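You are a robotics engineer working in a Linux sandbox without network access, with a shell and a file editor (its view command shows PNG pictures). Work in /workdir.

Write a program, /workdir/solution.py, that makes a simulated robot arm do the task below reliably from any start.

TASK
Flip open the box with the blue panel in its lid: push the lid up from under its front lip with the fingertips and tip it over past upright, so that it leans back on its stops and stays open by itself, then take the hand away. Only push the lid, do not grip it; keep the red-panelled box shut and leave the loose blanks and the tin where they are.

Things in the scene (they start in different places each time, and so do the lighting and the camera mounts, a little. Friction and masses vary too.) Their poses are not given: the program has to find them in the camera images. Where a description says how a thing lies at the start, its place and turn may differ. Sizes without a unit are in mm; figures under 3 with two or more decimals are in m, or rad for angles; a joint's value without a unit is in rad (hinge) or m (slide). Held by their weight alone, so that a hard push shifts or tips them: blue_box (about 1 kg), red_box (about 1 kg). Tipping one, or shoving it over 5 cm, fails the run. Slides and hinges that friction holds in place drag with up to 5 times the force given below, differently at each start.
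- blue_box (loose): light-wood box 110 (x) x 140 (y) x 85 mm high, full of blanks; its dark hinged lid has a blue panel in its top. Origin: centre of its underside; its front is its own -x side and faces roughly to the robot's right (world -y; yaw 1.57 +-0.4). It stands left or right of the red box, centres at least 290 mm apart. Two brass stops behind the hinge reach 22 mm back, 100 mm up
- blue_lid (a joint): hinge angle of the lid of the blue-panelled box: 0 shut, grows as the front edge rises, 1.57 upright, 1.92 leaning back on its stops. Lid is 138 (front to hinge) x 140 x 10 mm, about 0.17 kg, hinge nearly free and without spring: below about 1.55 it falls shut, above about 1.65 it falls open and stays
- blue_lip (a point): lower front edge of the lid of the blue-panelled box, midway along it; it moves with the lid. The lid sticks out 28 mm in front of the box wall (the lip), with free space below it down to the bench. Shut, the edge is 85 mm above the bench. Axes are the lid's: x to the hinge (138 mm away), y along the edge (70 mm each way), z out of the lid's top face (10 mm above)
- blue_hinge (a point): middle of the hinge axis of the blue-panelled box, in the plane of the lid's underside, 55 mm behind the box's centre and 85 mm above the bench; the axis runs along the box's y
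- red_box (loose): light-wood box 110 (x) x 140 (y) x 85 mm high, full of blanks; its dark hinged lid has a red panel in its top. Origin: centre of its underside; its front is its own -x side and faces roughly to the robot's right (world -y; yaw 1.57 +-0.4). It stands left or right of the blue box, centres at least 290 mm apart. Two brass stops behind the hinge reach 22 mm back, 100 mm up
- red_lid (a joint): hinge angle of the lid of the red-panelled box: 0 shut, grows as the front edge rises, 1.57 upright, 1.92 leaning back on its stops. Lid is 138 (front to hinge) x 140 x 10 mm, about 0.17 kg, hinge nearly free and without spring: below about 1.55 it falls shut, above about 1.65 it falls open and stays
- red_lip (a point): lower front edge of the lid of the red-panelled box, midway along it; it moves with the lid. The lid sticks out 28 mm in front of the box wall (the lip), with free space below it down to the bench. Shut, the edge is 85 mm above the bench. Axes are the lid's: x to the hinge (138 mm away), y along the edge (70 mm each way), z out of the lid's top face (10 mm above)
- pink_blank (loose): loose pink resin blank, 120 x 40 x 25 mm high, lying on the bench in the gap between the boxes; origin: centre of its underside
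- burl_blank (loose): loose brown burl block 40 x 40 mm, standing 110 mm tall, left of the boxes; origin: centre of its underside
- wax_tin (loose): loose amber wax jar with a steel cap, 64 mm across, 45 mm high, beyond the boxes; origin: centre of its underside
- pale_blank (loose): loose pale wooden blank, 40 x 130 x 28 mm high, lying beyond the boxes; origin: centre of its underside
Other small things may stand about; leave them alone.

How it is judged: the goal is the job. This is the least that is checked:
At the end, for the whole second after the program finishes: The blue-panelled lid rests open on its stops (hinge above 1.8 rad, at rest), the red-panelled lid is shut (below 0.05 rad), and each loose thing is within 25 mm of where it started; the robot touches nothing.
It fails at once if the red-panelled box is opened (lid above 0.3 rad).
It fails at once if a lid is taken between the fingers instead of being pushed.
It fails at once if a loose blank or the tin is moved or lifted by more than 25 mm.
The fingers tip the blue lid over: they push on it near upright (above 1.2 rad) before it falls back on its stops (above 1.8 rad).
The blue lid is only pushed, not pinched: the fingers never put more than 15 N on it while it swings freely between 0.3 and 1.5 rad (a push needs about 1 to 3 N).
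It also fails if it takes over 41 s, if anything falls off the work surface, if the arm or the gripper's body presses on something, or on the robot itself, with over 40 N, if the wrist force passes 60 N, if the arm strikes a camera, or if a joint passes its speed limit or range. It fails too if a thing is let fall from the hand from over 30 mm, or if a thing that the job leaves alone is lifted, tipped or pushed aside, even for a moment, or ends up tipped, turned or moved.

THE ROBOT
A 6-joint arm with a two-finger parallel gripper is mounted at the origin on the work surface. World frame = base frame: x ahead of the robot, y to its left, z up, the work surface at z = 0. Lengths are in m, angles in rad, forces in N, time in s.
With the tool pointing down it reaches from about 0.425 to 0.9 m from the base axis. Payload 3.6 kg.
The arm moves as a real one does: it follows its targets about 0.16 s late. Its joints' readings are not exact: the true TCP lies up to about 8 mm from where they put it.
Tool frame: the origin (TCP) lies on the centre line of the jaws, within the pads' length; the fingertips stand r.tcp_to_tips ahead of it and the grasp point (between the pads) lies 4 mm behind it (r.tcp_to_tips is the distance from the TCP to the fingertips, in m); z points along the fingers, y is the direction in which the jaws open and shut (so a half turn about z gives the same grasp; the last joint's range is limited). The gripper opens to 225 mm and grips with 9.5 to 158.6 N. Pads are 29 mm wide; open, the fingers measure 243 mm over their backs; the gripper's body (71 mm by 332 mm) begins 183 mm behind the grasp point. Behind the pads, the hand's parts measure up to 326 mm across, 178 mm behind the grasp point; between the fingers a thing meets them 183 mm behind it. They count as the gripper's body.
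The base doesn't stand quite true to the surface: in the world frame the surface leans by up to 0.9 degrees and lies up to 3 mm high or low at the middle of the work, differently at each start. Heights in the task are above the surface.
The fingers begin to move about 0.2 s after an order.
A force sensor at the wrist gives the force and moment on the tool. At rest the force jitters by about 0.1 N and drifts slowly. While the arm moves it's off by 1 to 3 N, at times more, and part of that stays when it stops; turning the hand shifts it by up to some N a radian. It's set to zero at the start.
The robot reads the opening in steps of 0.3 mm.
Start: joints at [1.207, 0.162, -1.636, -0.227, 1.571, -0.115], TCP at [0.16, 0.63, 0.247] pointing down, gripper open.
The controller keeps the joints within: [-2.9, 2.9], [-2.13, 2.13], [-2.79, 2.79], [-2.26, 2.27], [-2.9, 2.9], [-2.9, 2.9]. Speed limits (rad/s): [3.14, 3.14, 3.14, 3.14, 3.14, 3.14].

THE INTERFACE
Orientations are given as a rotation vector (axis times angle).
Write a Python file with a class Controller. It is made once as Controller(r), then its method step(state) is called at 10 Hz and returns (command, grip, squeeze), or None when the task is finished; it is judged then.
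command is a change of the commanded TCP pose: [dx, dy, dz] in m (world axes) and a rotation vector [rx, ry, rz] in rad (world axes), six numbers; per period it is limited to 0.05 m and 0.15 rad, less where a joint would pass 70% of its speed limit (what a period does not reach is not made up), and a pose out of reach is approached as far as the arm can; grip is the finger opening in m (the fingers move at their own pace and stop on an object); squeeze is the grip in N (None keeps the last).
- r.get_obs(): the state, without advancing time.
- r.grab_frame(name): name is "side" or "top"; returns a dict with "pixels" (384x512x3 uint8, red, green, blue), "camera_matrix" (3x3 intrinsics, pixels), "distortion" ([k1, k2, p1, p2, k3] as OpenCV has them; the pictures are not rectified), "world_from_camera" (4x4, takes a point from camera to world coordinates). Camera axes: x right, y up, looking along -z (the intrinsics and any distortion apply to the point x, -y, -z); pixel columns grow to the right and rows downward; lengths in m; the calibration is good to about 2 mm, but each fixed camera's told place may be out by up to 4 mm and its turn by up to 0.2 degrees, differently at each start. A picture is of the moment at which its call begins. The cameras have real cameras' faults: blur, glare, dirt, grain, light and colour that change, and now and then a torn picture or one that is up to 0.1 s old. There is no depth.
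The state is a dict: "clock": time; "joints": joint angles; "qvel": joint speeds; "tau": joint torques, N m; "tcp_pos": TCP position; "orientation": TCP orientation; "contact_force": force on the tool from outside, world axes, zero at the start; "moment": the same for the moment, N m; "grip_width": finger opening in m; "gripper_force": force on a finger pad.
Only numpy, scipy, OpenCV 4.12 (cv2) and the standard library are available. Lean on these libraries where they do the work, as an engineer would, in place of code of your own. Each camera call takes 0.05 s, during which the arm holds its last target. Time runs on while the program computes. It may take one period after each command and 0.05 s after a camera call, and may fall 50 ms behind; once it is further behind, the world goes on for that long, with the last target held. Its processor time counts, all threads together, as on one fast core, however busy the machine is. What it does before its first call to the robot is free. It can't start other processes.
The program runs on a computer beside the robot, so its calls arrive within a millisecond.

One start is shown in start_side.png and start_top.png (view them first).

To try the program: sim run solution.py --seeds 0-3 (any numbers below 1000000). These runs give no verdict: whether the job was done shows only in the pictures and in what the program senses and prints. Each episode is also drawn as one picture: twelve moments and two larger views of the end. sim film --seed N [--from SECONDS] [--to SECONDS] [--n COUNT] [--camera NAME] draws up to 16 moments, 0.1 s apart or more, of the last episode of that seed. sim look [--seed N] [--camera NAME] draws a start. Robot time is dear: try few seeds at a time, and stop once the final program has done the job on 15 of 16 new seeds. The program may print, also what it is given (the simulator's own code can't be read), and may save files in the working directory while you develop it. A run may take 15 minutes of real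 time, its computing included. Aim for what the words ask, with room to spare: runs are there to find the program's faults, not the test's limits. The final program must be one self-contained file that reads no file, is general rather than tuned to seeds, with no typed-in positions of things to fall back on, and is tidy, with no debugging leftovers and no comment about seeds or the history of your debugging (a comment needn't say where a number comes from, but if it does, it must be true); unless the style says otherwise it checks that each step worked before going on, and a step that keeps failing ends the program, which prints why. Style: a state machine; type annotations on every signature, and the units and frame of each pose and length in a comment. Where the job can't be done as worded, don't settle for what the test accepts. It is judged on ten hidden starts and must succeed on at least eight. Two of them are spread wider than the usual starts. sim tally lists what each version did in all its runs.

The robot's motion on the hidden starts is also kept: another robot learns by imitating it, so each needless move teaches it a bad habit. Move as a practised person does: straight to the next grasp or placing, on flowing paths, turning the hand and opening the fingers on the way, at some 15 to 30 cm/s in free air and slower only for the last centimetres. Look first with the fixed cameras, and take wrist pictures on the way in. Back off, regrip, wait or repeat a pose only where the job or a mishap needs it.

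View /workdir/start_side.png

View /workdir/start_top.png

```bash
cd /workdir; ls -la; sim --help; sim run --help; sim look --help; sim film --help; python3 -c "import sys,cv2,scipy;print(sys.version,cv2.__version__,scipy.__version__)"; nproc
```

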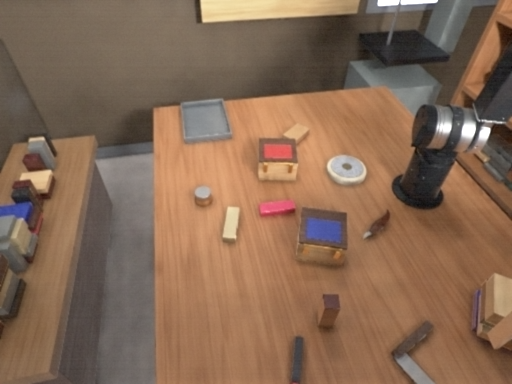

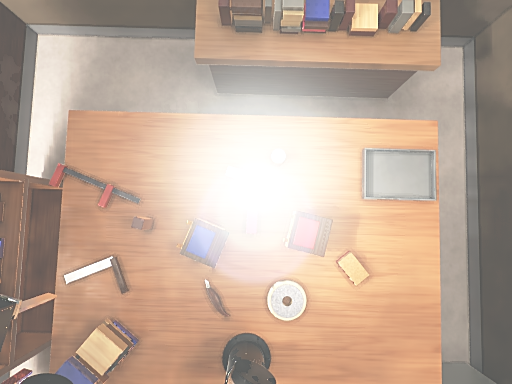

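```text
total 440
drwxr-xr-x  3 agent agent   4096 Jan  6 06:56 .
drwxr-xr-x 23 root  root    4096 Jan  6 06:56 ..
drwxr-xr-x  2 agent agent   4096 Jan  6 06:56 pics
-rw-r--r--  1 agent agent 229997 Jan  1  1970 start_side.png
-rw-r--r--  1 agent agent 201137 Jan  1  1970 start_top.png
usage: sim [-h] {run,look,film,tally} ...

positional arguments:
  {run,look,film,tally}

options:
  -h, --help            show this help message and exit
usage: sim run [-h] [--seeds SEEDS] [--film] program

positional arguments:
  program

options:
  -h, --help     show this help message and exit
  --seeds SEEDS
  --film
usage: sim look [-h] [--seed SEED] [--camera CAMERA]

options:
  -h, --help       show this help message and exit
  --seed SEED
  --camera CAMERA
usage: sim film [-h] [--seed SEED] [--from START] [--to STOP] [--n N]
                [--camera CAMERA]

options:
  -h, --help       show this help message and exit
  --seed SEED
  --from START
  --to STOP
  --n N
  --camera CAMERA
3.13.15 (main, Aug  5 2026, 12:25:43) [GCC 15.3.0] 4.12.0 1.16.1
4
```

```bash
cd /workdir; mkdir -p data; cat > collect.py <<'E'
import numpy as np, pickle, os, time
class Controller:
    def __init__(s,r):
        s.r=r
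        d={'obs':r.get_obs(),'tips':r.tcp_to_tips,'fr':[]}
        for i in range(4):
            for n in('side','top'): d['fr'].append((n,r.grab_frame(n)))
        print(d['obs'],r.tcp_to_tips,[a for a in dir(r) if a[0]!='_'])
        for n,f in d['fr'][:2]: print(n,{k:v for k,v in f.items() if k!='pixels'})
        k=len(os.listdir('data'))
        pickle.dump(d,open(f'data/{k:03d}.pkl','wb'))
    def step(s,st): return None
E
time sim run collect.py --seeds 0-0; ls data pics
```

```text
seed 0: ran (1.7 s)
  peaks (forces smoothed over 0.04 s; joint_speed as a share of its limit): {'wrist_N': 0.29, 'joint_speed': 0.0}
  printed:
    {'clock': 0.0, 'joints': array([ 1.20669171,  0.16184002, -1.63628012, -0.22642195,  1.57080565,
           -0.11532408]), 'qvel': array([ 0.00086929, -0.00057676, -0.0017708 , -0.00178962, -0.00179432,
            0.00014669]), 'tau': array([-5.68607676e-02, -5.13745536e+01,  4.59270268e+01, -1.11127679e+01,
           -5.85327955e-02,  2.35411589e-02]), 'tcp_pos': array([0.15995362, 0.62974738, 0.24604238]), 'orientation': array([ 2.47952779e+00,  1.92838124e+00, -1.21832214e-03]), 'contact_force': array([0., 0., 0.]), 'moment': array([-7.41473489e-05, -1.04327689e-03,  6.31089039e-04]), 'gripper_force': 0.0, 'grip_width': 0.22479600000000002} 0.008 ['Unreachable', 'get_obs', 'grab_frame', 'tcp_to_tips']
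    side {'camera_matrix': array([[351.81866667,   0.        , 255.5       ],
           [  0.        , 351.81866667, 191.5       ],
           [  0.        ,   0.        ,   1.        ]]), 'distortion': array([-0.05,  0.06,  0.  ,  0.  ,  0.  ]), 'world_from_camera': array([[-0.97830799, -0.13689478,  0.15547763,  0.78513924],
           [ 0.2065016 , -0.70404902,  0.67946454,  0.74963084],
           [ 0.01644872,  0.69683197,  0.71704577,  0.89873717],
           [ 0.        ,  0.        ,  0.        ,  1.        ]])}
    top {'camera_matrix': array([[305.84,   0.  , 257.66],
           [  0.  , 305.84, 196.94],
           [  0.  ,   0.  ,   1.  ]]), 'distortion': array([0., 0., 0., 0., 0.]), 'world_from_camera': array([[-0.00593013,  0.99663716, -0.08172642,  0.51242128],
           [-0.99996407, -0.00640529, -0.0055531 , -0.03245387],
           [-0.00605791,  0.08169056,  0.99663933,  1.21725211],
           [ 0.        ,  0.        ,  0.        ,  1.        ]])}
1 run
data:
000.pkl

pics:

real	0m7.626s
user	0m0.033s
sys	0m0.007s
```

```bash
cd /workdir; sim run collect.py --seeds 1-15 | grep -E "seed|run"; ls data pics; cat > mont.py <<'E'
import pickle,glob,cv2,numpy as np,sys
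fs=sorted(glob.glob('data/*.pkl'))
for j,n in enumerate(('side','top')):
    ims=[pickle.load(open(f,'rb'))['fr'][j][1]['pixels'][:,:,::-1] for f in fs[:16]]
    cv2.imwrite(f'm_{n}.png',np.vstack([np.hstack(ims[i*4:i*4+4]) for i in range(4)]))
E
python3 mont.py
```

View /workdir/m_side.png

View /workdir/m_top.png

```text
seed 1: ran (1.7 s)
seed 2: ran (1.7 s)
seed 3: ran (1.7 s)
seed 4: ran (1.7 s)
seed 5: ran (1.7 s)
seed 6: ran (1.7 s)
seed 7: ran (1.7 s)
seed 8: ran (1.7 s)
seed 9: ran (1.7 s)
seed 10: ran (1.7 s)
seed 11: ran (1.7 s)
seed 12: ran (1.7 s)
seed 13: ran (1.7 s)
seed 14: ran (1.7 s)
seed 15: ran (1.7 s)
15 run
data:
000.pkl
001.pkl
002.pkl
003.pkl
004.pkl
005.pkl
006.pkl
007.pkl
008.pkl
009.pkl
010.pkl
011.pkl
012.pkl
013.pkl
014.pkl
015.pkl

pics:
```

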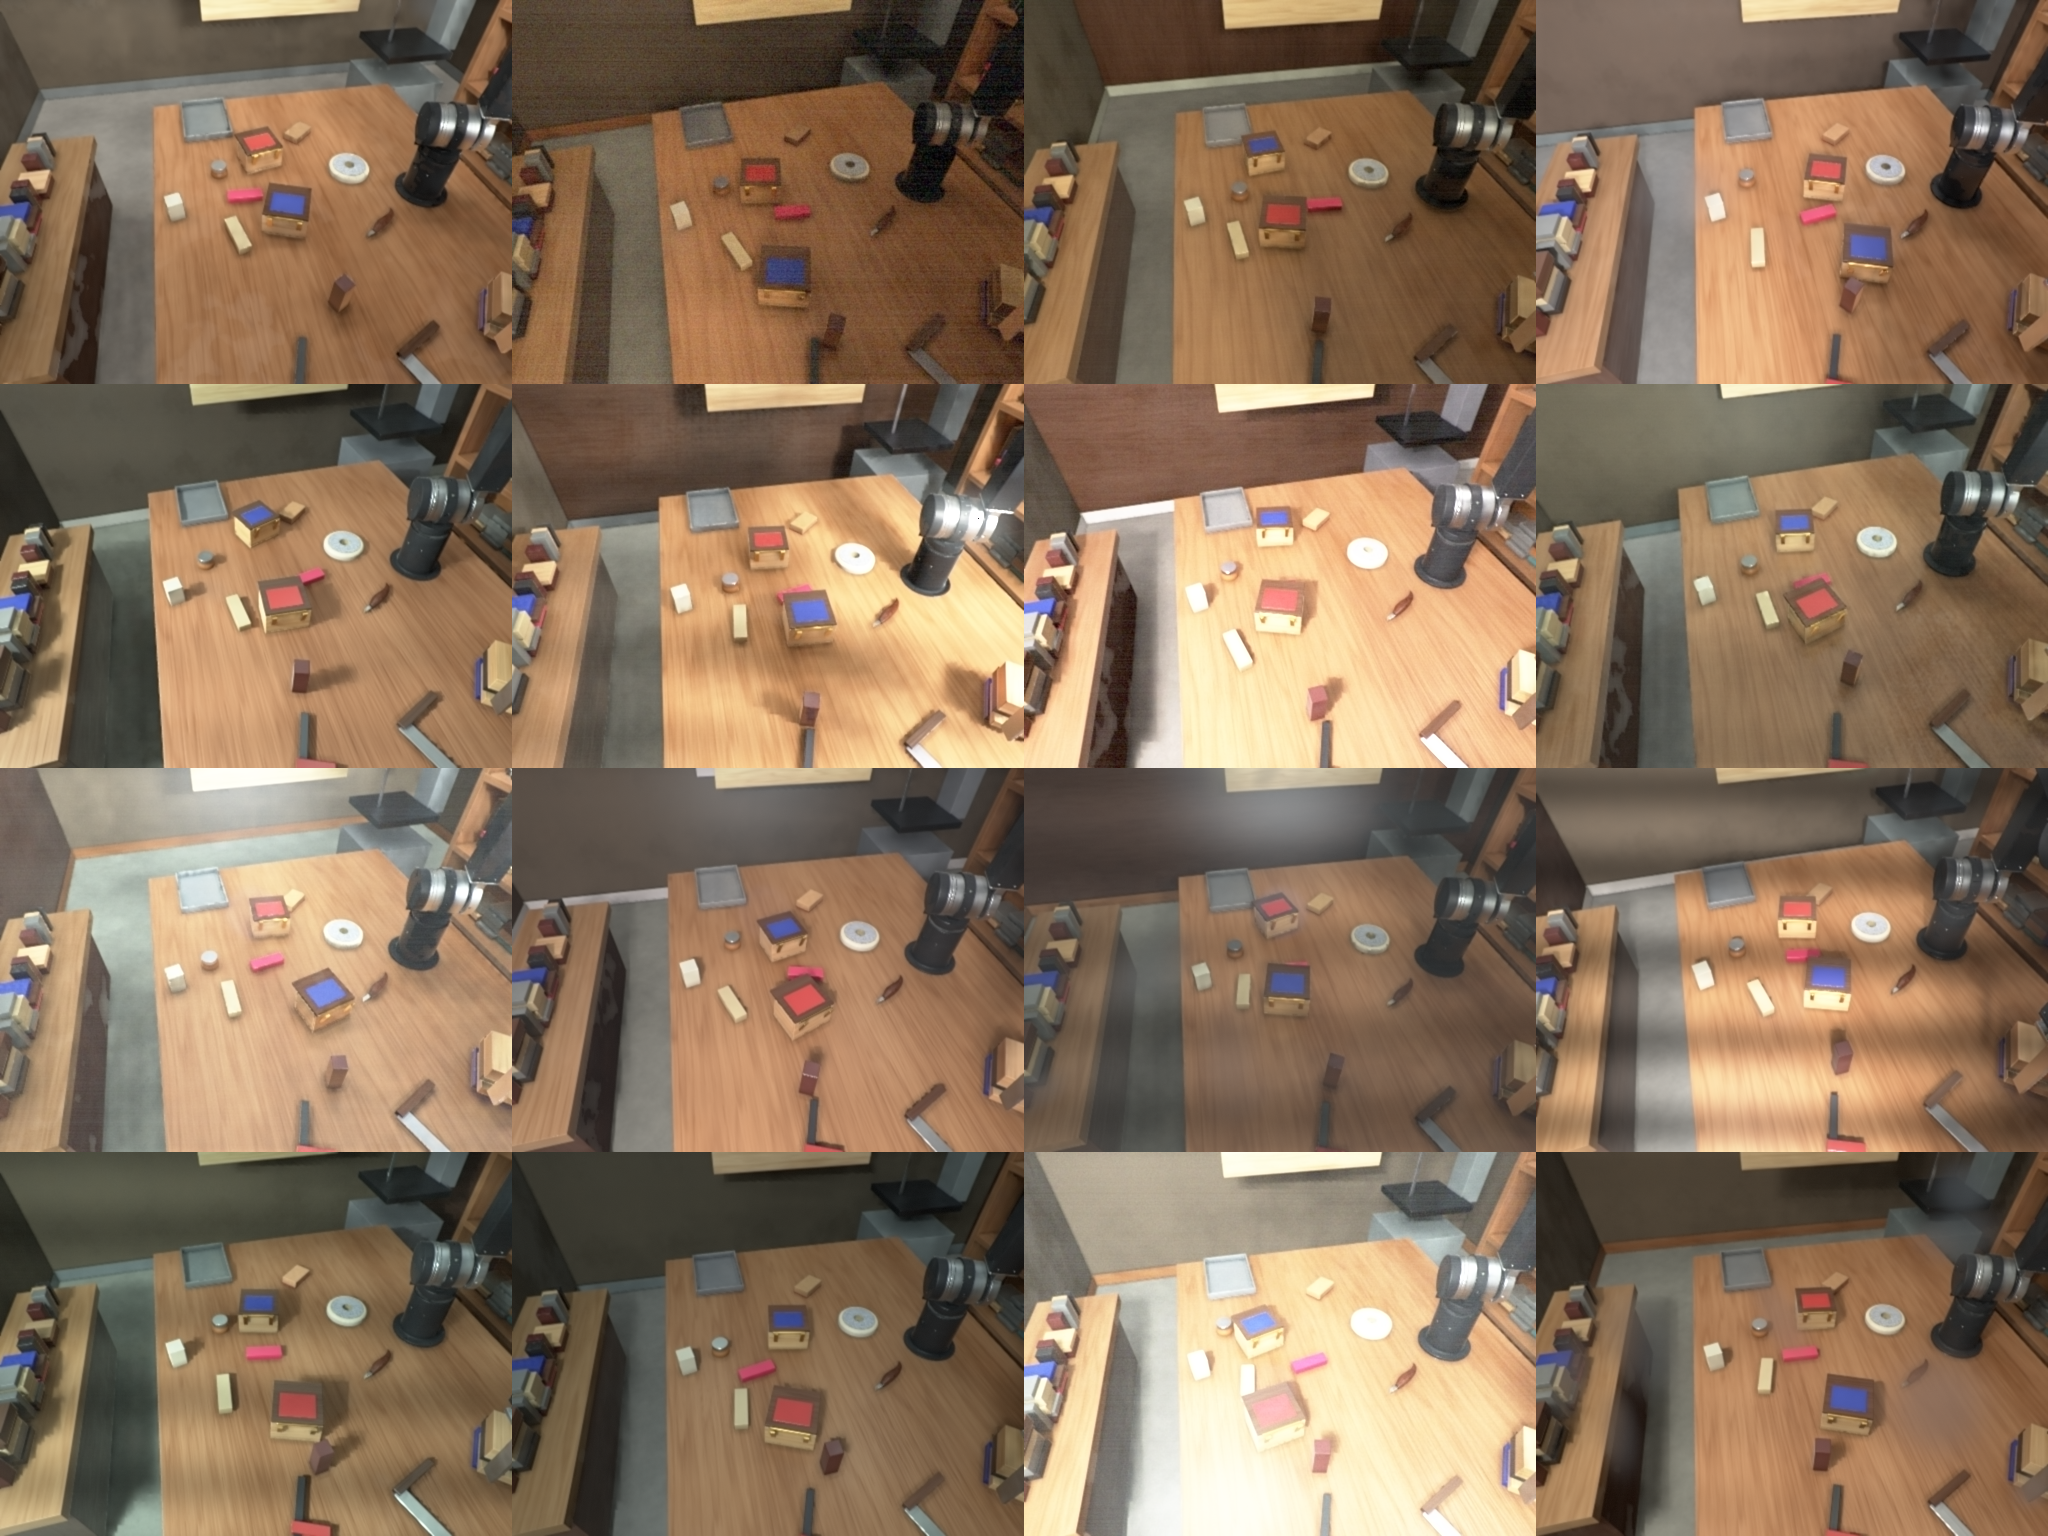

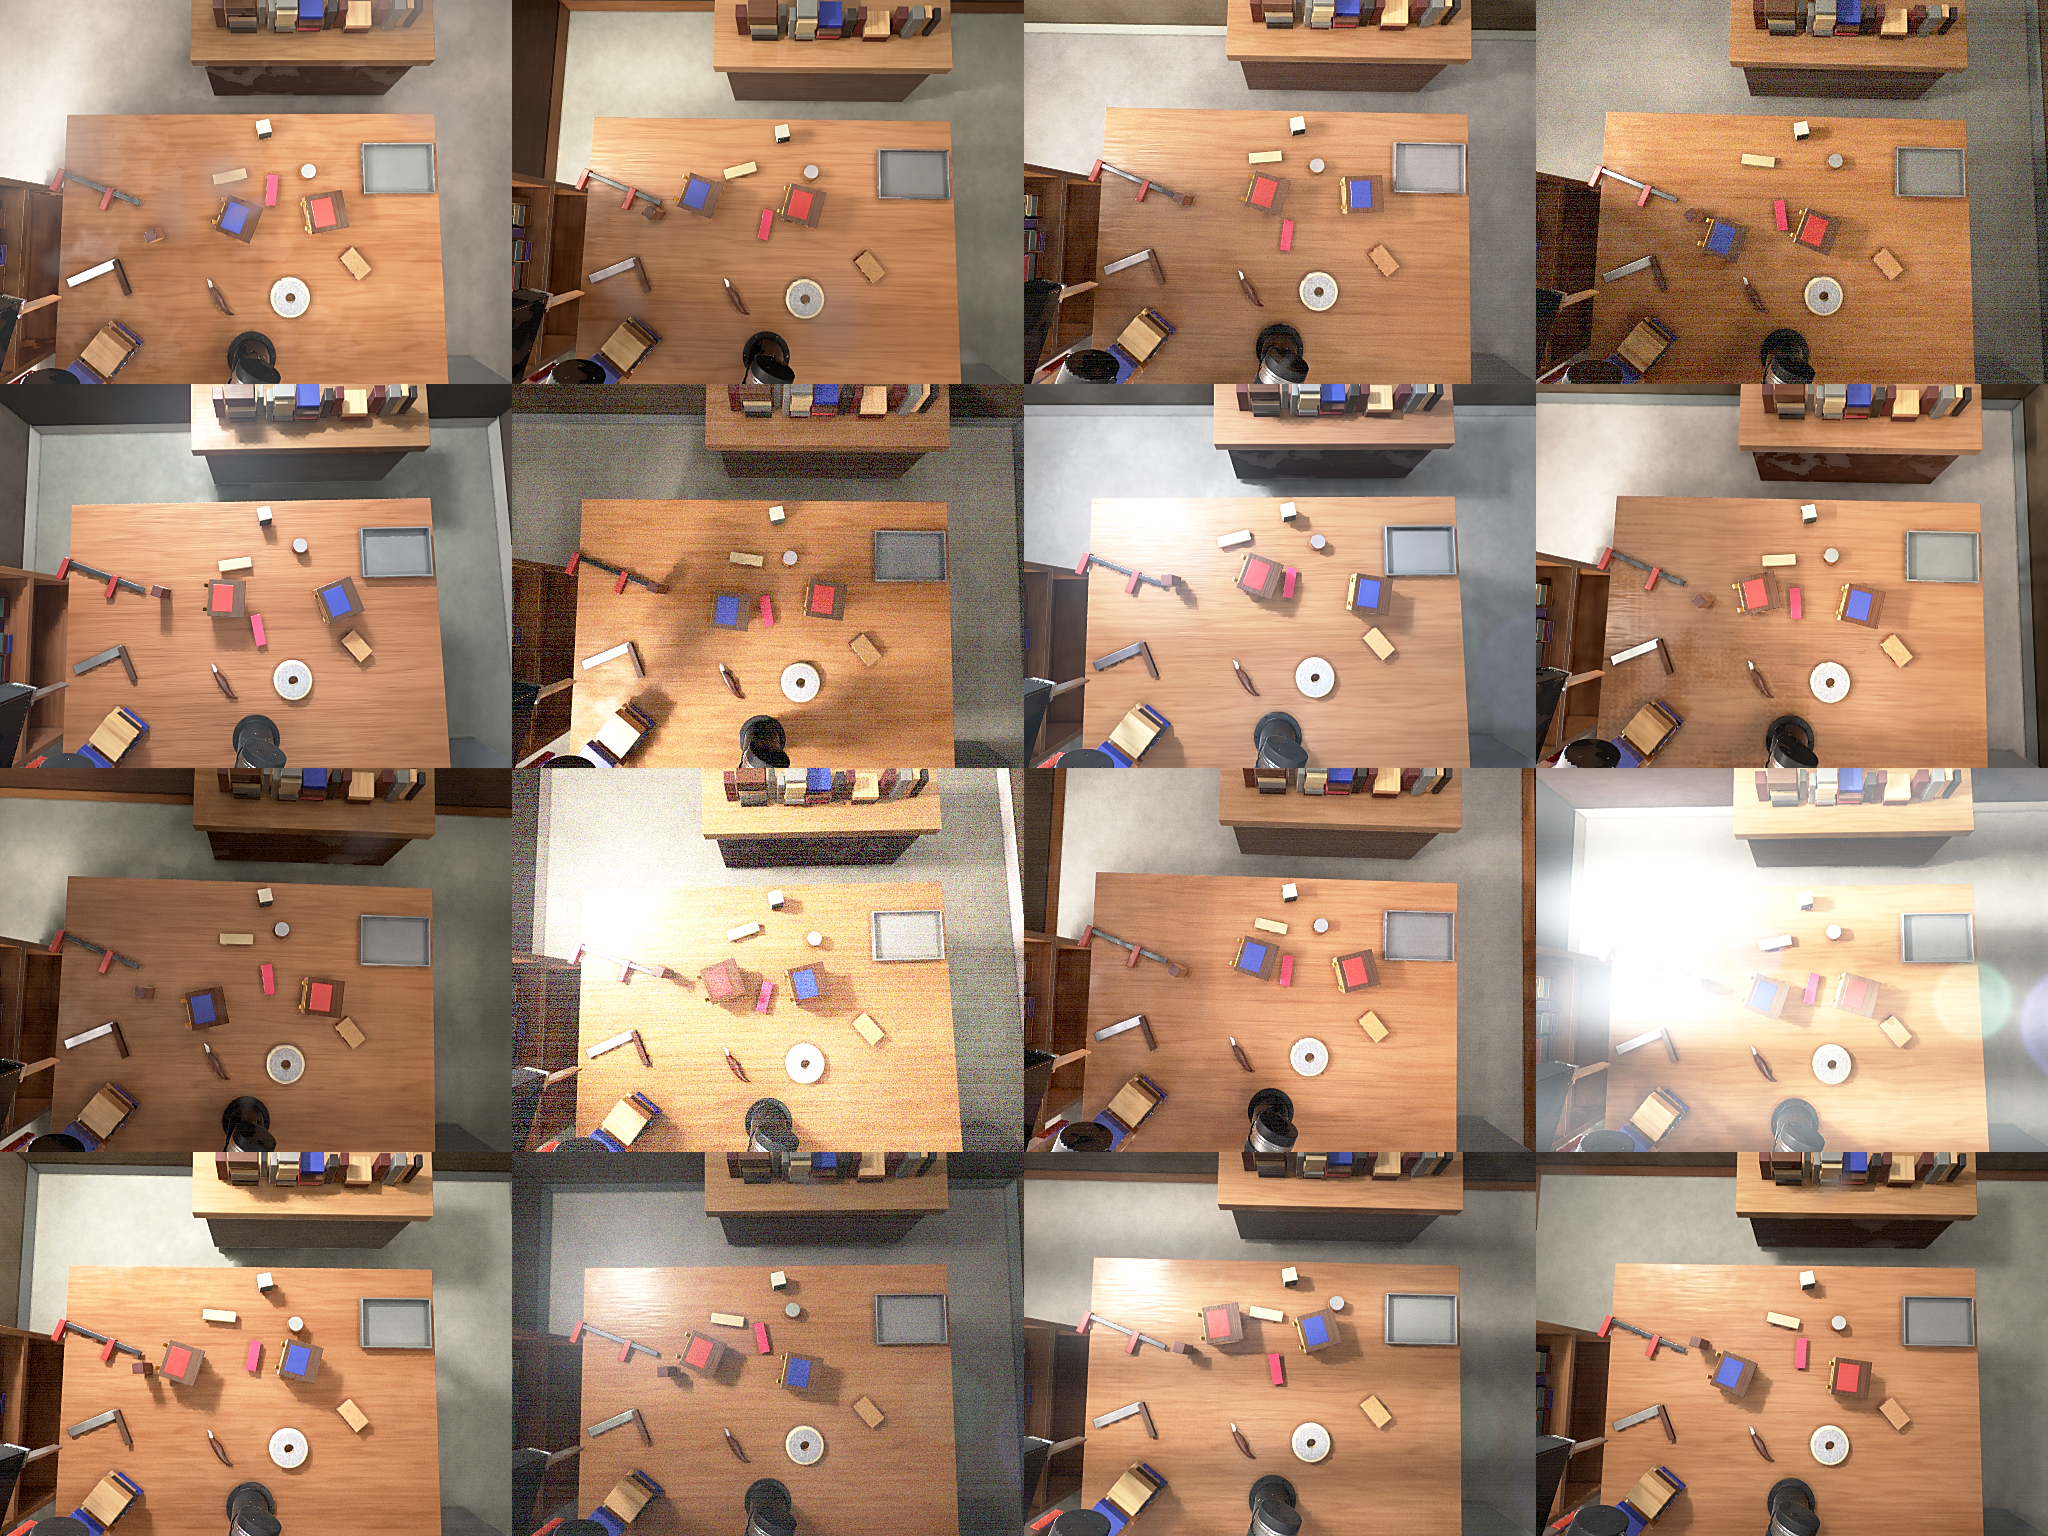

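```bash
cd /workdir; cat > ortho.py <<'E'
import pickle,glob,cv2,numpy as np,sys
def proj(f,P):
    T=np.linalg.inv(f['world_from_camera']); c=(P@T[:3,:3].T+T[:3,3])*[1,-1,-1]
    x=c[...,0]/c[...,2];y=c[...,1]/c[...,2];r=x*x+y*y;k=f['distortion'];s=1+k[0]*r+k[1]*r*r
    K=f['camera_matrix'];return np.stack([K[0,0]*x*s+K[0,2],K[1,1]*y*s+K[1,2]],-1).astype(np.float32)
def ortho(f,im,z,xr,yr,res):
    X,Y=np.meshgrid(np.arange(xr[1],xr[0],-res),np.arange(yr[1],yr[0],-res),indexing='ij')
    uv=proj(f,np.stack([X,Y,X*0+z],-1));return cv2.remap(im,uv[...,0],uv[...,1],cv2.INTER_CUBIC)
if __name__=='__main__':
  rows=[]
  for s in (0,7,12,15):
    d=pickle.load(open(f'data/{s:03d}.pkl','rb'));r=[]
    for n in('side','top'):
        fr=[f for m,f in d['fr'] if m==n]
        im=np.mean([f['pixels'] for f in fr],0).astype(np.uint8)[:,:,::-1]
        r.append(ortho(fr[0],im,.095,(.35,.75),(-.45,.45),.001))
    rows.append(np.hstack(r))
  cv2.imwrite('o.png',np.vstack(rows))
E
python3 ortho.py; sim look --seed 0; sim look --seed 0 --camera foo; ls pics
```

View /workdir/o.png

```text
picture: /workdir/pics/look_1.png
look_1.png
refused: cameras: side, top
```

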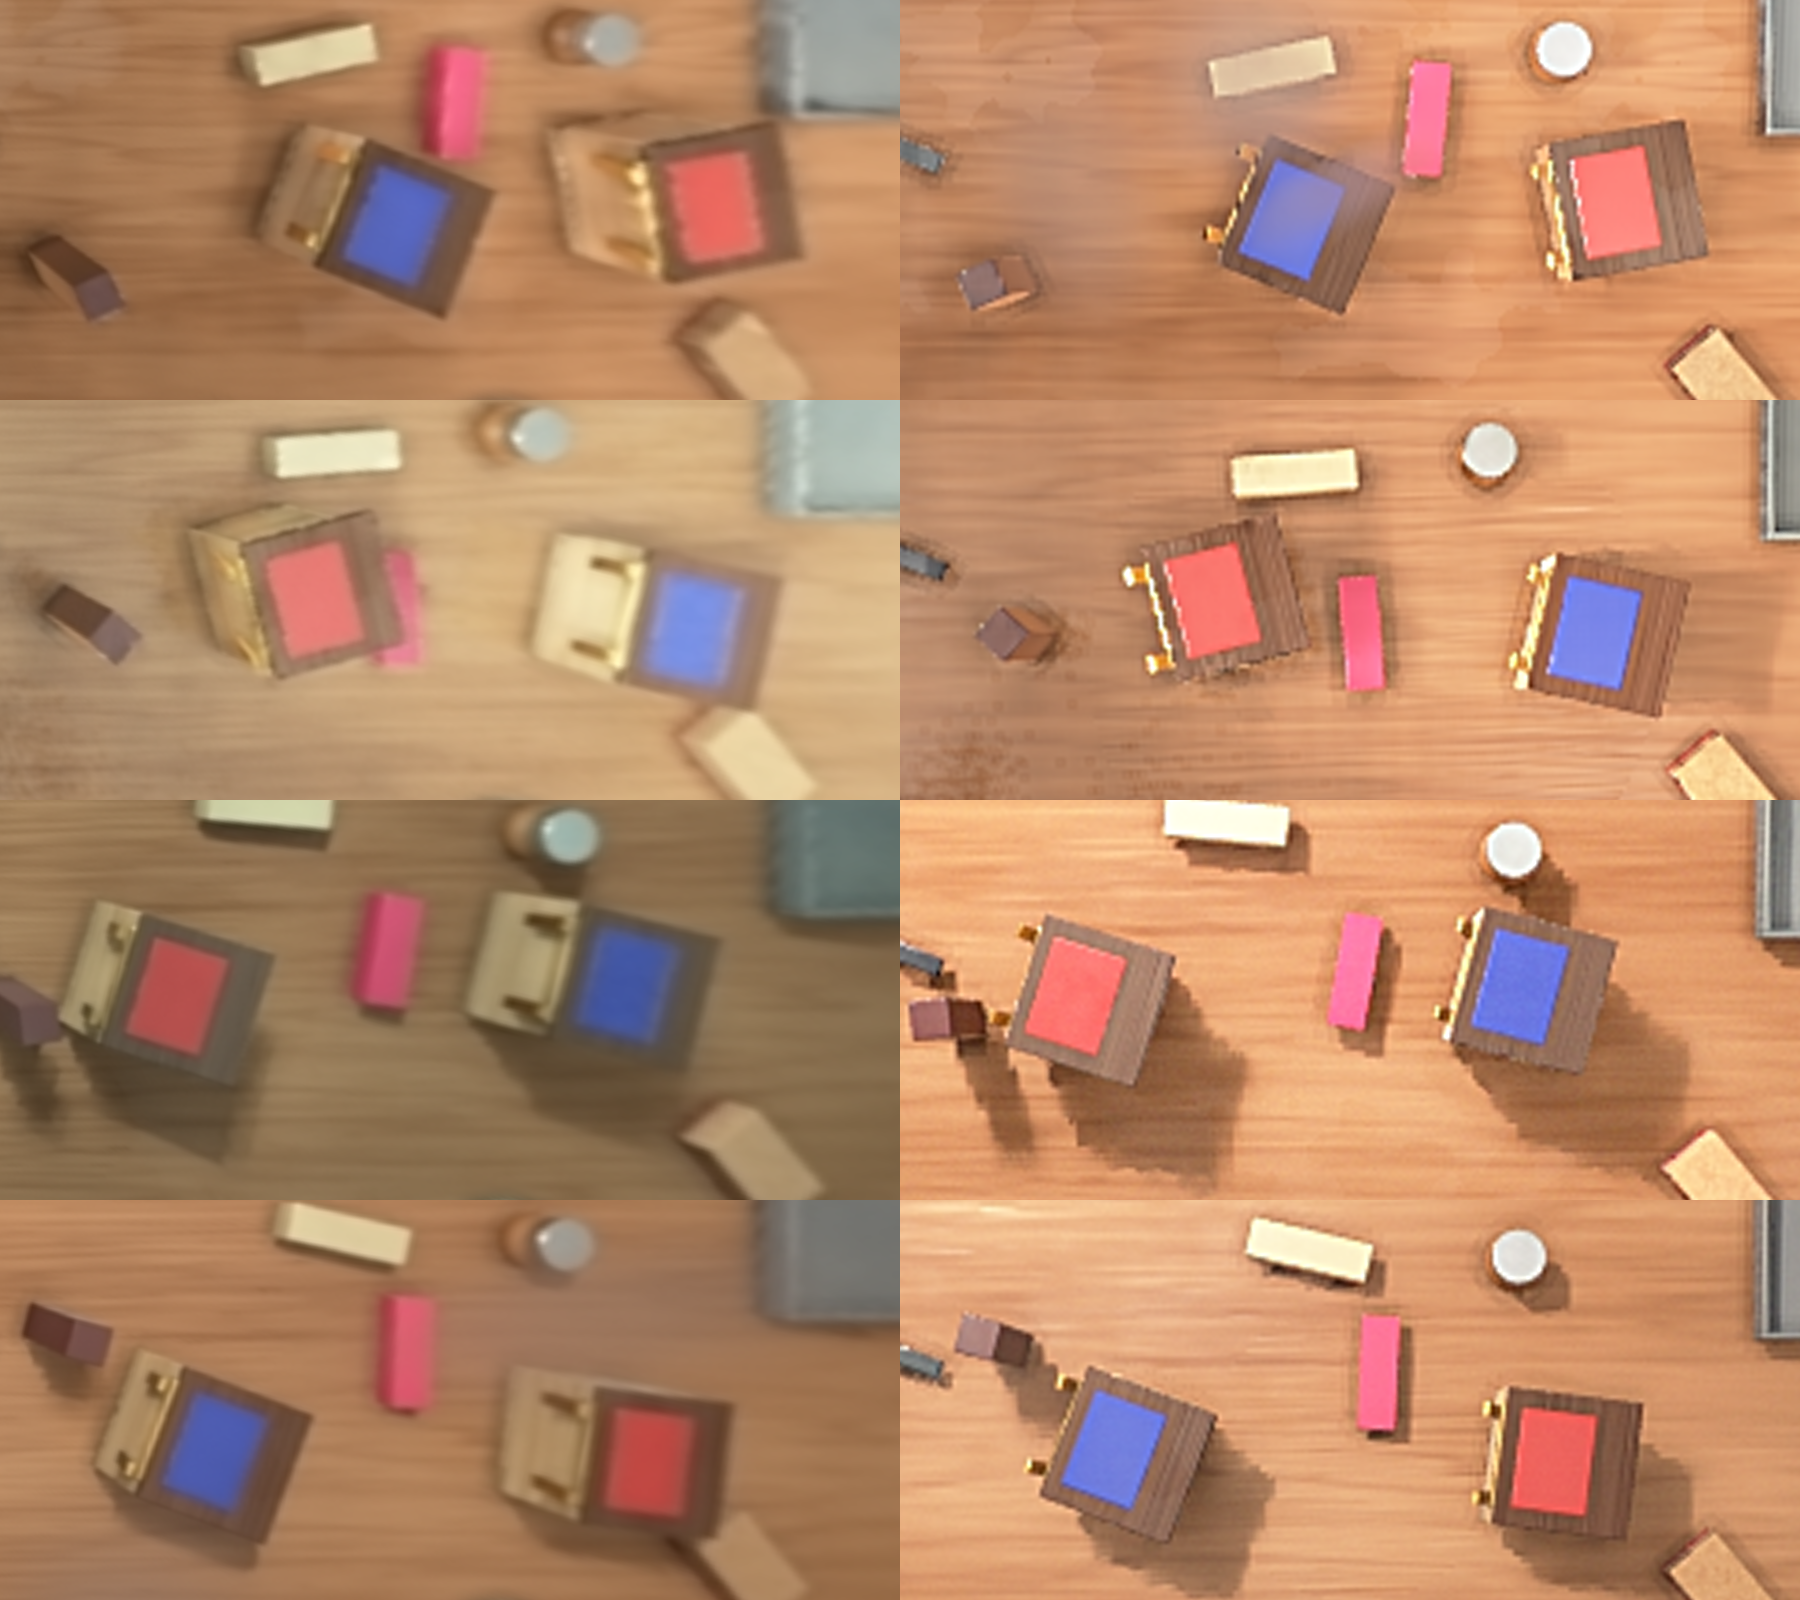

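```bash
cd /workdir; cat > explore.py <<'E'
import numpy as np, pickle
from scipy.spatial.transform import Rotation as R
def ori(yaw,tilt):
    f=np.array([np.cos(yaw),np.sin(yaw),0]);z=f*np.sin(tilt)-np.array([0,0,np.cos(tilt)])
    y=np.array([np.sin(yaw),-np.cos(yaw),0]);return R.from_matrix(np.c_[np.cross(y,z),y,z])
class Controller:
    def __init__(s,r):
        s.r=r;s.log=[];s.fr=[];s.g=s.run()
    def run(s):
        o=s.r.get_obs();p=o['tcp_pos'].copy();q=R.from_rotvec(o['orientation'])
        for P,Q,T in [((.55,.3,.25),ori(1.57,.5),2.5),((.55,0,.2),ori(1.57,.9),2),((.55,-.3,.2),ori(1.2,.9),2),((.6,-.35,.2),ori(1.97,.9),2),((.7,.1,.35),ori(1.57,0),3)]:
            n=int(T*10);u=np.diff((1-np.cos(np.linspace(0,np.pi,n+1)))/2);dp=np.array(P)-p;dr=(Q*q.inv()).as_rotvec()
            for a in u: yield np.r_[dp*a,dr*a]
            p=np.array(P);q=Q
            for i in range(6): yield np.zeros(6)
            print(P,s.st['tcp_pos'].round(4),s.st['joints'].round(2),s.st['grip_width'],s.st['contact_force'].round(2),s.st['clock'])
            s.fr.append((s.st,s.r.grab_frame('side'),s.r.grab_frame('top')))
    def step(s,st):
        s.st=st;c=next(s.g,None);s.log.append((st,c))
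        if c is None:
            pickle.dump((s.log,s.fr),open('explore.pkl','wb'));return None
        return c,0.,10.
E
sim run explore.py --seeds 7; ls pics; python3 -c "
import pickle,cv2,numpy as np
l,fr=pickle.load(open('explore.pkl','rb'))
cv2.imwrite('o.png',cv2.resize(np.vstack([np.hstack([f[j]['pixels'][:,:,::-1] for f in fr[:4]]) for j in(1,2)]),None,fx=1,fy=1))
print([(round(s['clock'],2),round(s['grip_width'],3)) for s,c in l[:35]])"
```

View /workdir/o.png

```text
seed 7: ran (16.3 s)
  peaks (forces smoothed over 0.04 s; joint_speed as a share of its limit): {'wrist_N': 3.32, 'joint_speed': 0.64}
  printed:
    (0.55, 0.3, 0.25) [0.5501 0.3003 0.2505] [ 0.08  0.   -1.98 -0.45  2.07 -1.48] 0.000572 [-0.15  0.02  0.28] 3.1
    (0.55, 0, 0.2) [0.5506 0.0007 0.2009] [-0.62  0.24 -1.68  0.28  2.27 -2.42] 0.000572 [-0.06 -0.09  0.23] 5.8
    (0.55, -0.3, 0.2) [ 0.5501 -0.2996  0.2005] [-1.02  0.48 -1.33  0.42  2.25 -2.46] 0.000572 [-0.09 -0.33  0.1 ] 8.5
    (0.6, -0.35, 0.2) [ 0.5599 -0.3052  0.1736] [-0.81  1.15  0.    1.24  1.89 -2.88] 0.000572 [-0.15 -0.12  0.43] 11.2
    (0.7, 0.1, 0.35) [0.6599 0.1447 0.3235] [ 0.13  1.41  1.43  1.55  1.53 -1.43] 0.000572 [-0.06  0.12  0.15] 14.9
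seed 7 drawn, picture: /workdir/pics/film_17_7.png
1 run
film_17_7.png
look_1.png
[(0.0, 0.225), (0.1, 0.225), (0.2, 0.225), (0.3, 0.217), (0.4, 0.204), (0.5, 0.19), (0.6, 0.177), (0.7, 0.163), (0.8, 0.15), (0.9, 0.136), (1.0, 0.123), (1.1, 0.109), (1.2, 0.096), (1.3, 0.082), (1.4, 0.069), (1.5, 0.055), (1.6, 0.042), (1.7, 0.028), (1.8, 0.015), (1.9, 0.003), (2.0, 0.001), (2.1, 0.001), (2.2, 0.001), (2.3, 0.001), (2.4, 0.001), (2.5, 0.001), (2.6, 0.001), (2.7, 0.001), (2.8, 0.001), (2.9, 0.001), (3.0, 0.001), (3.1, 0.001), (3.3, 0.001), (3.4, 0.001), (3.5, 0.001)]
```

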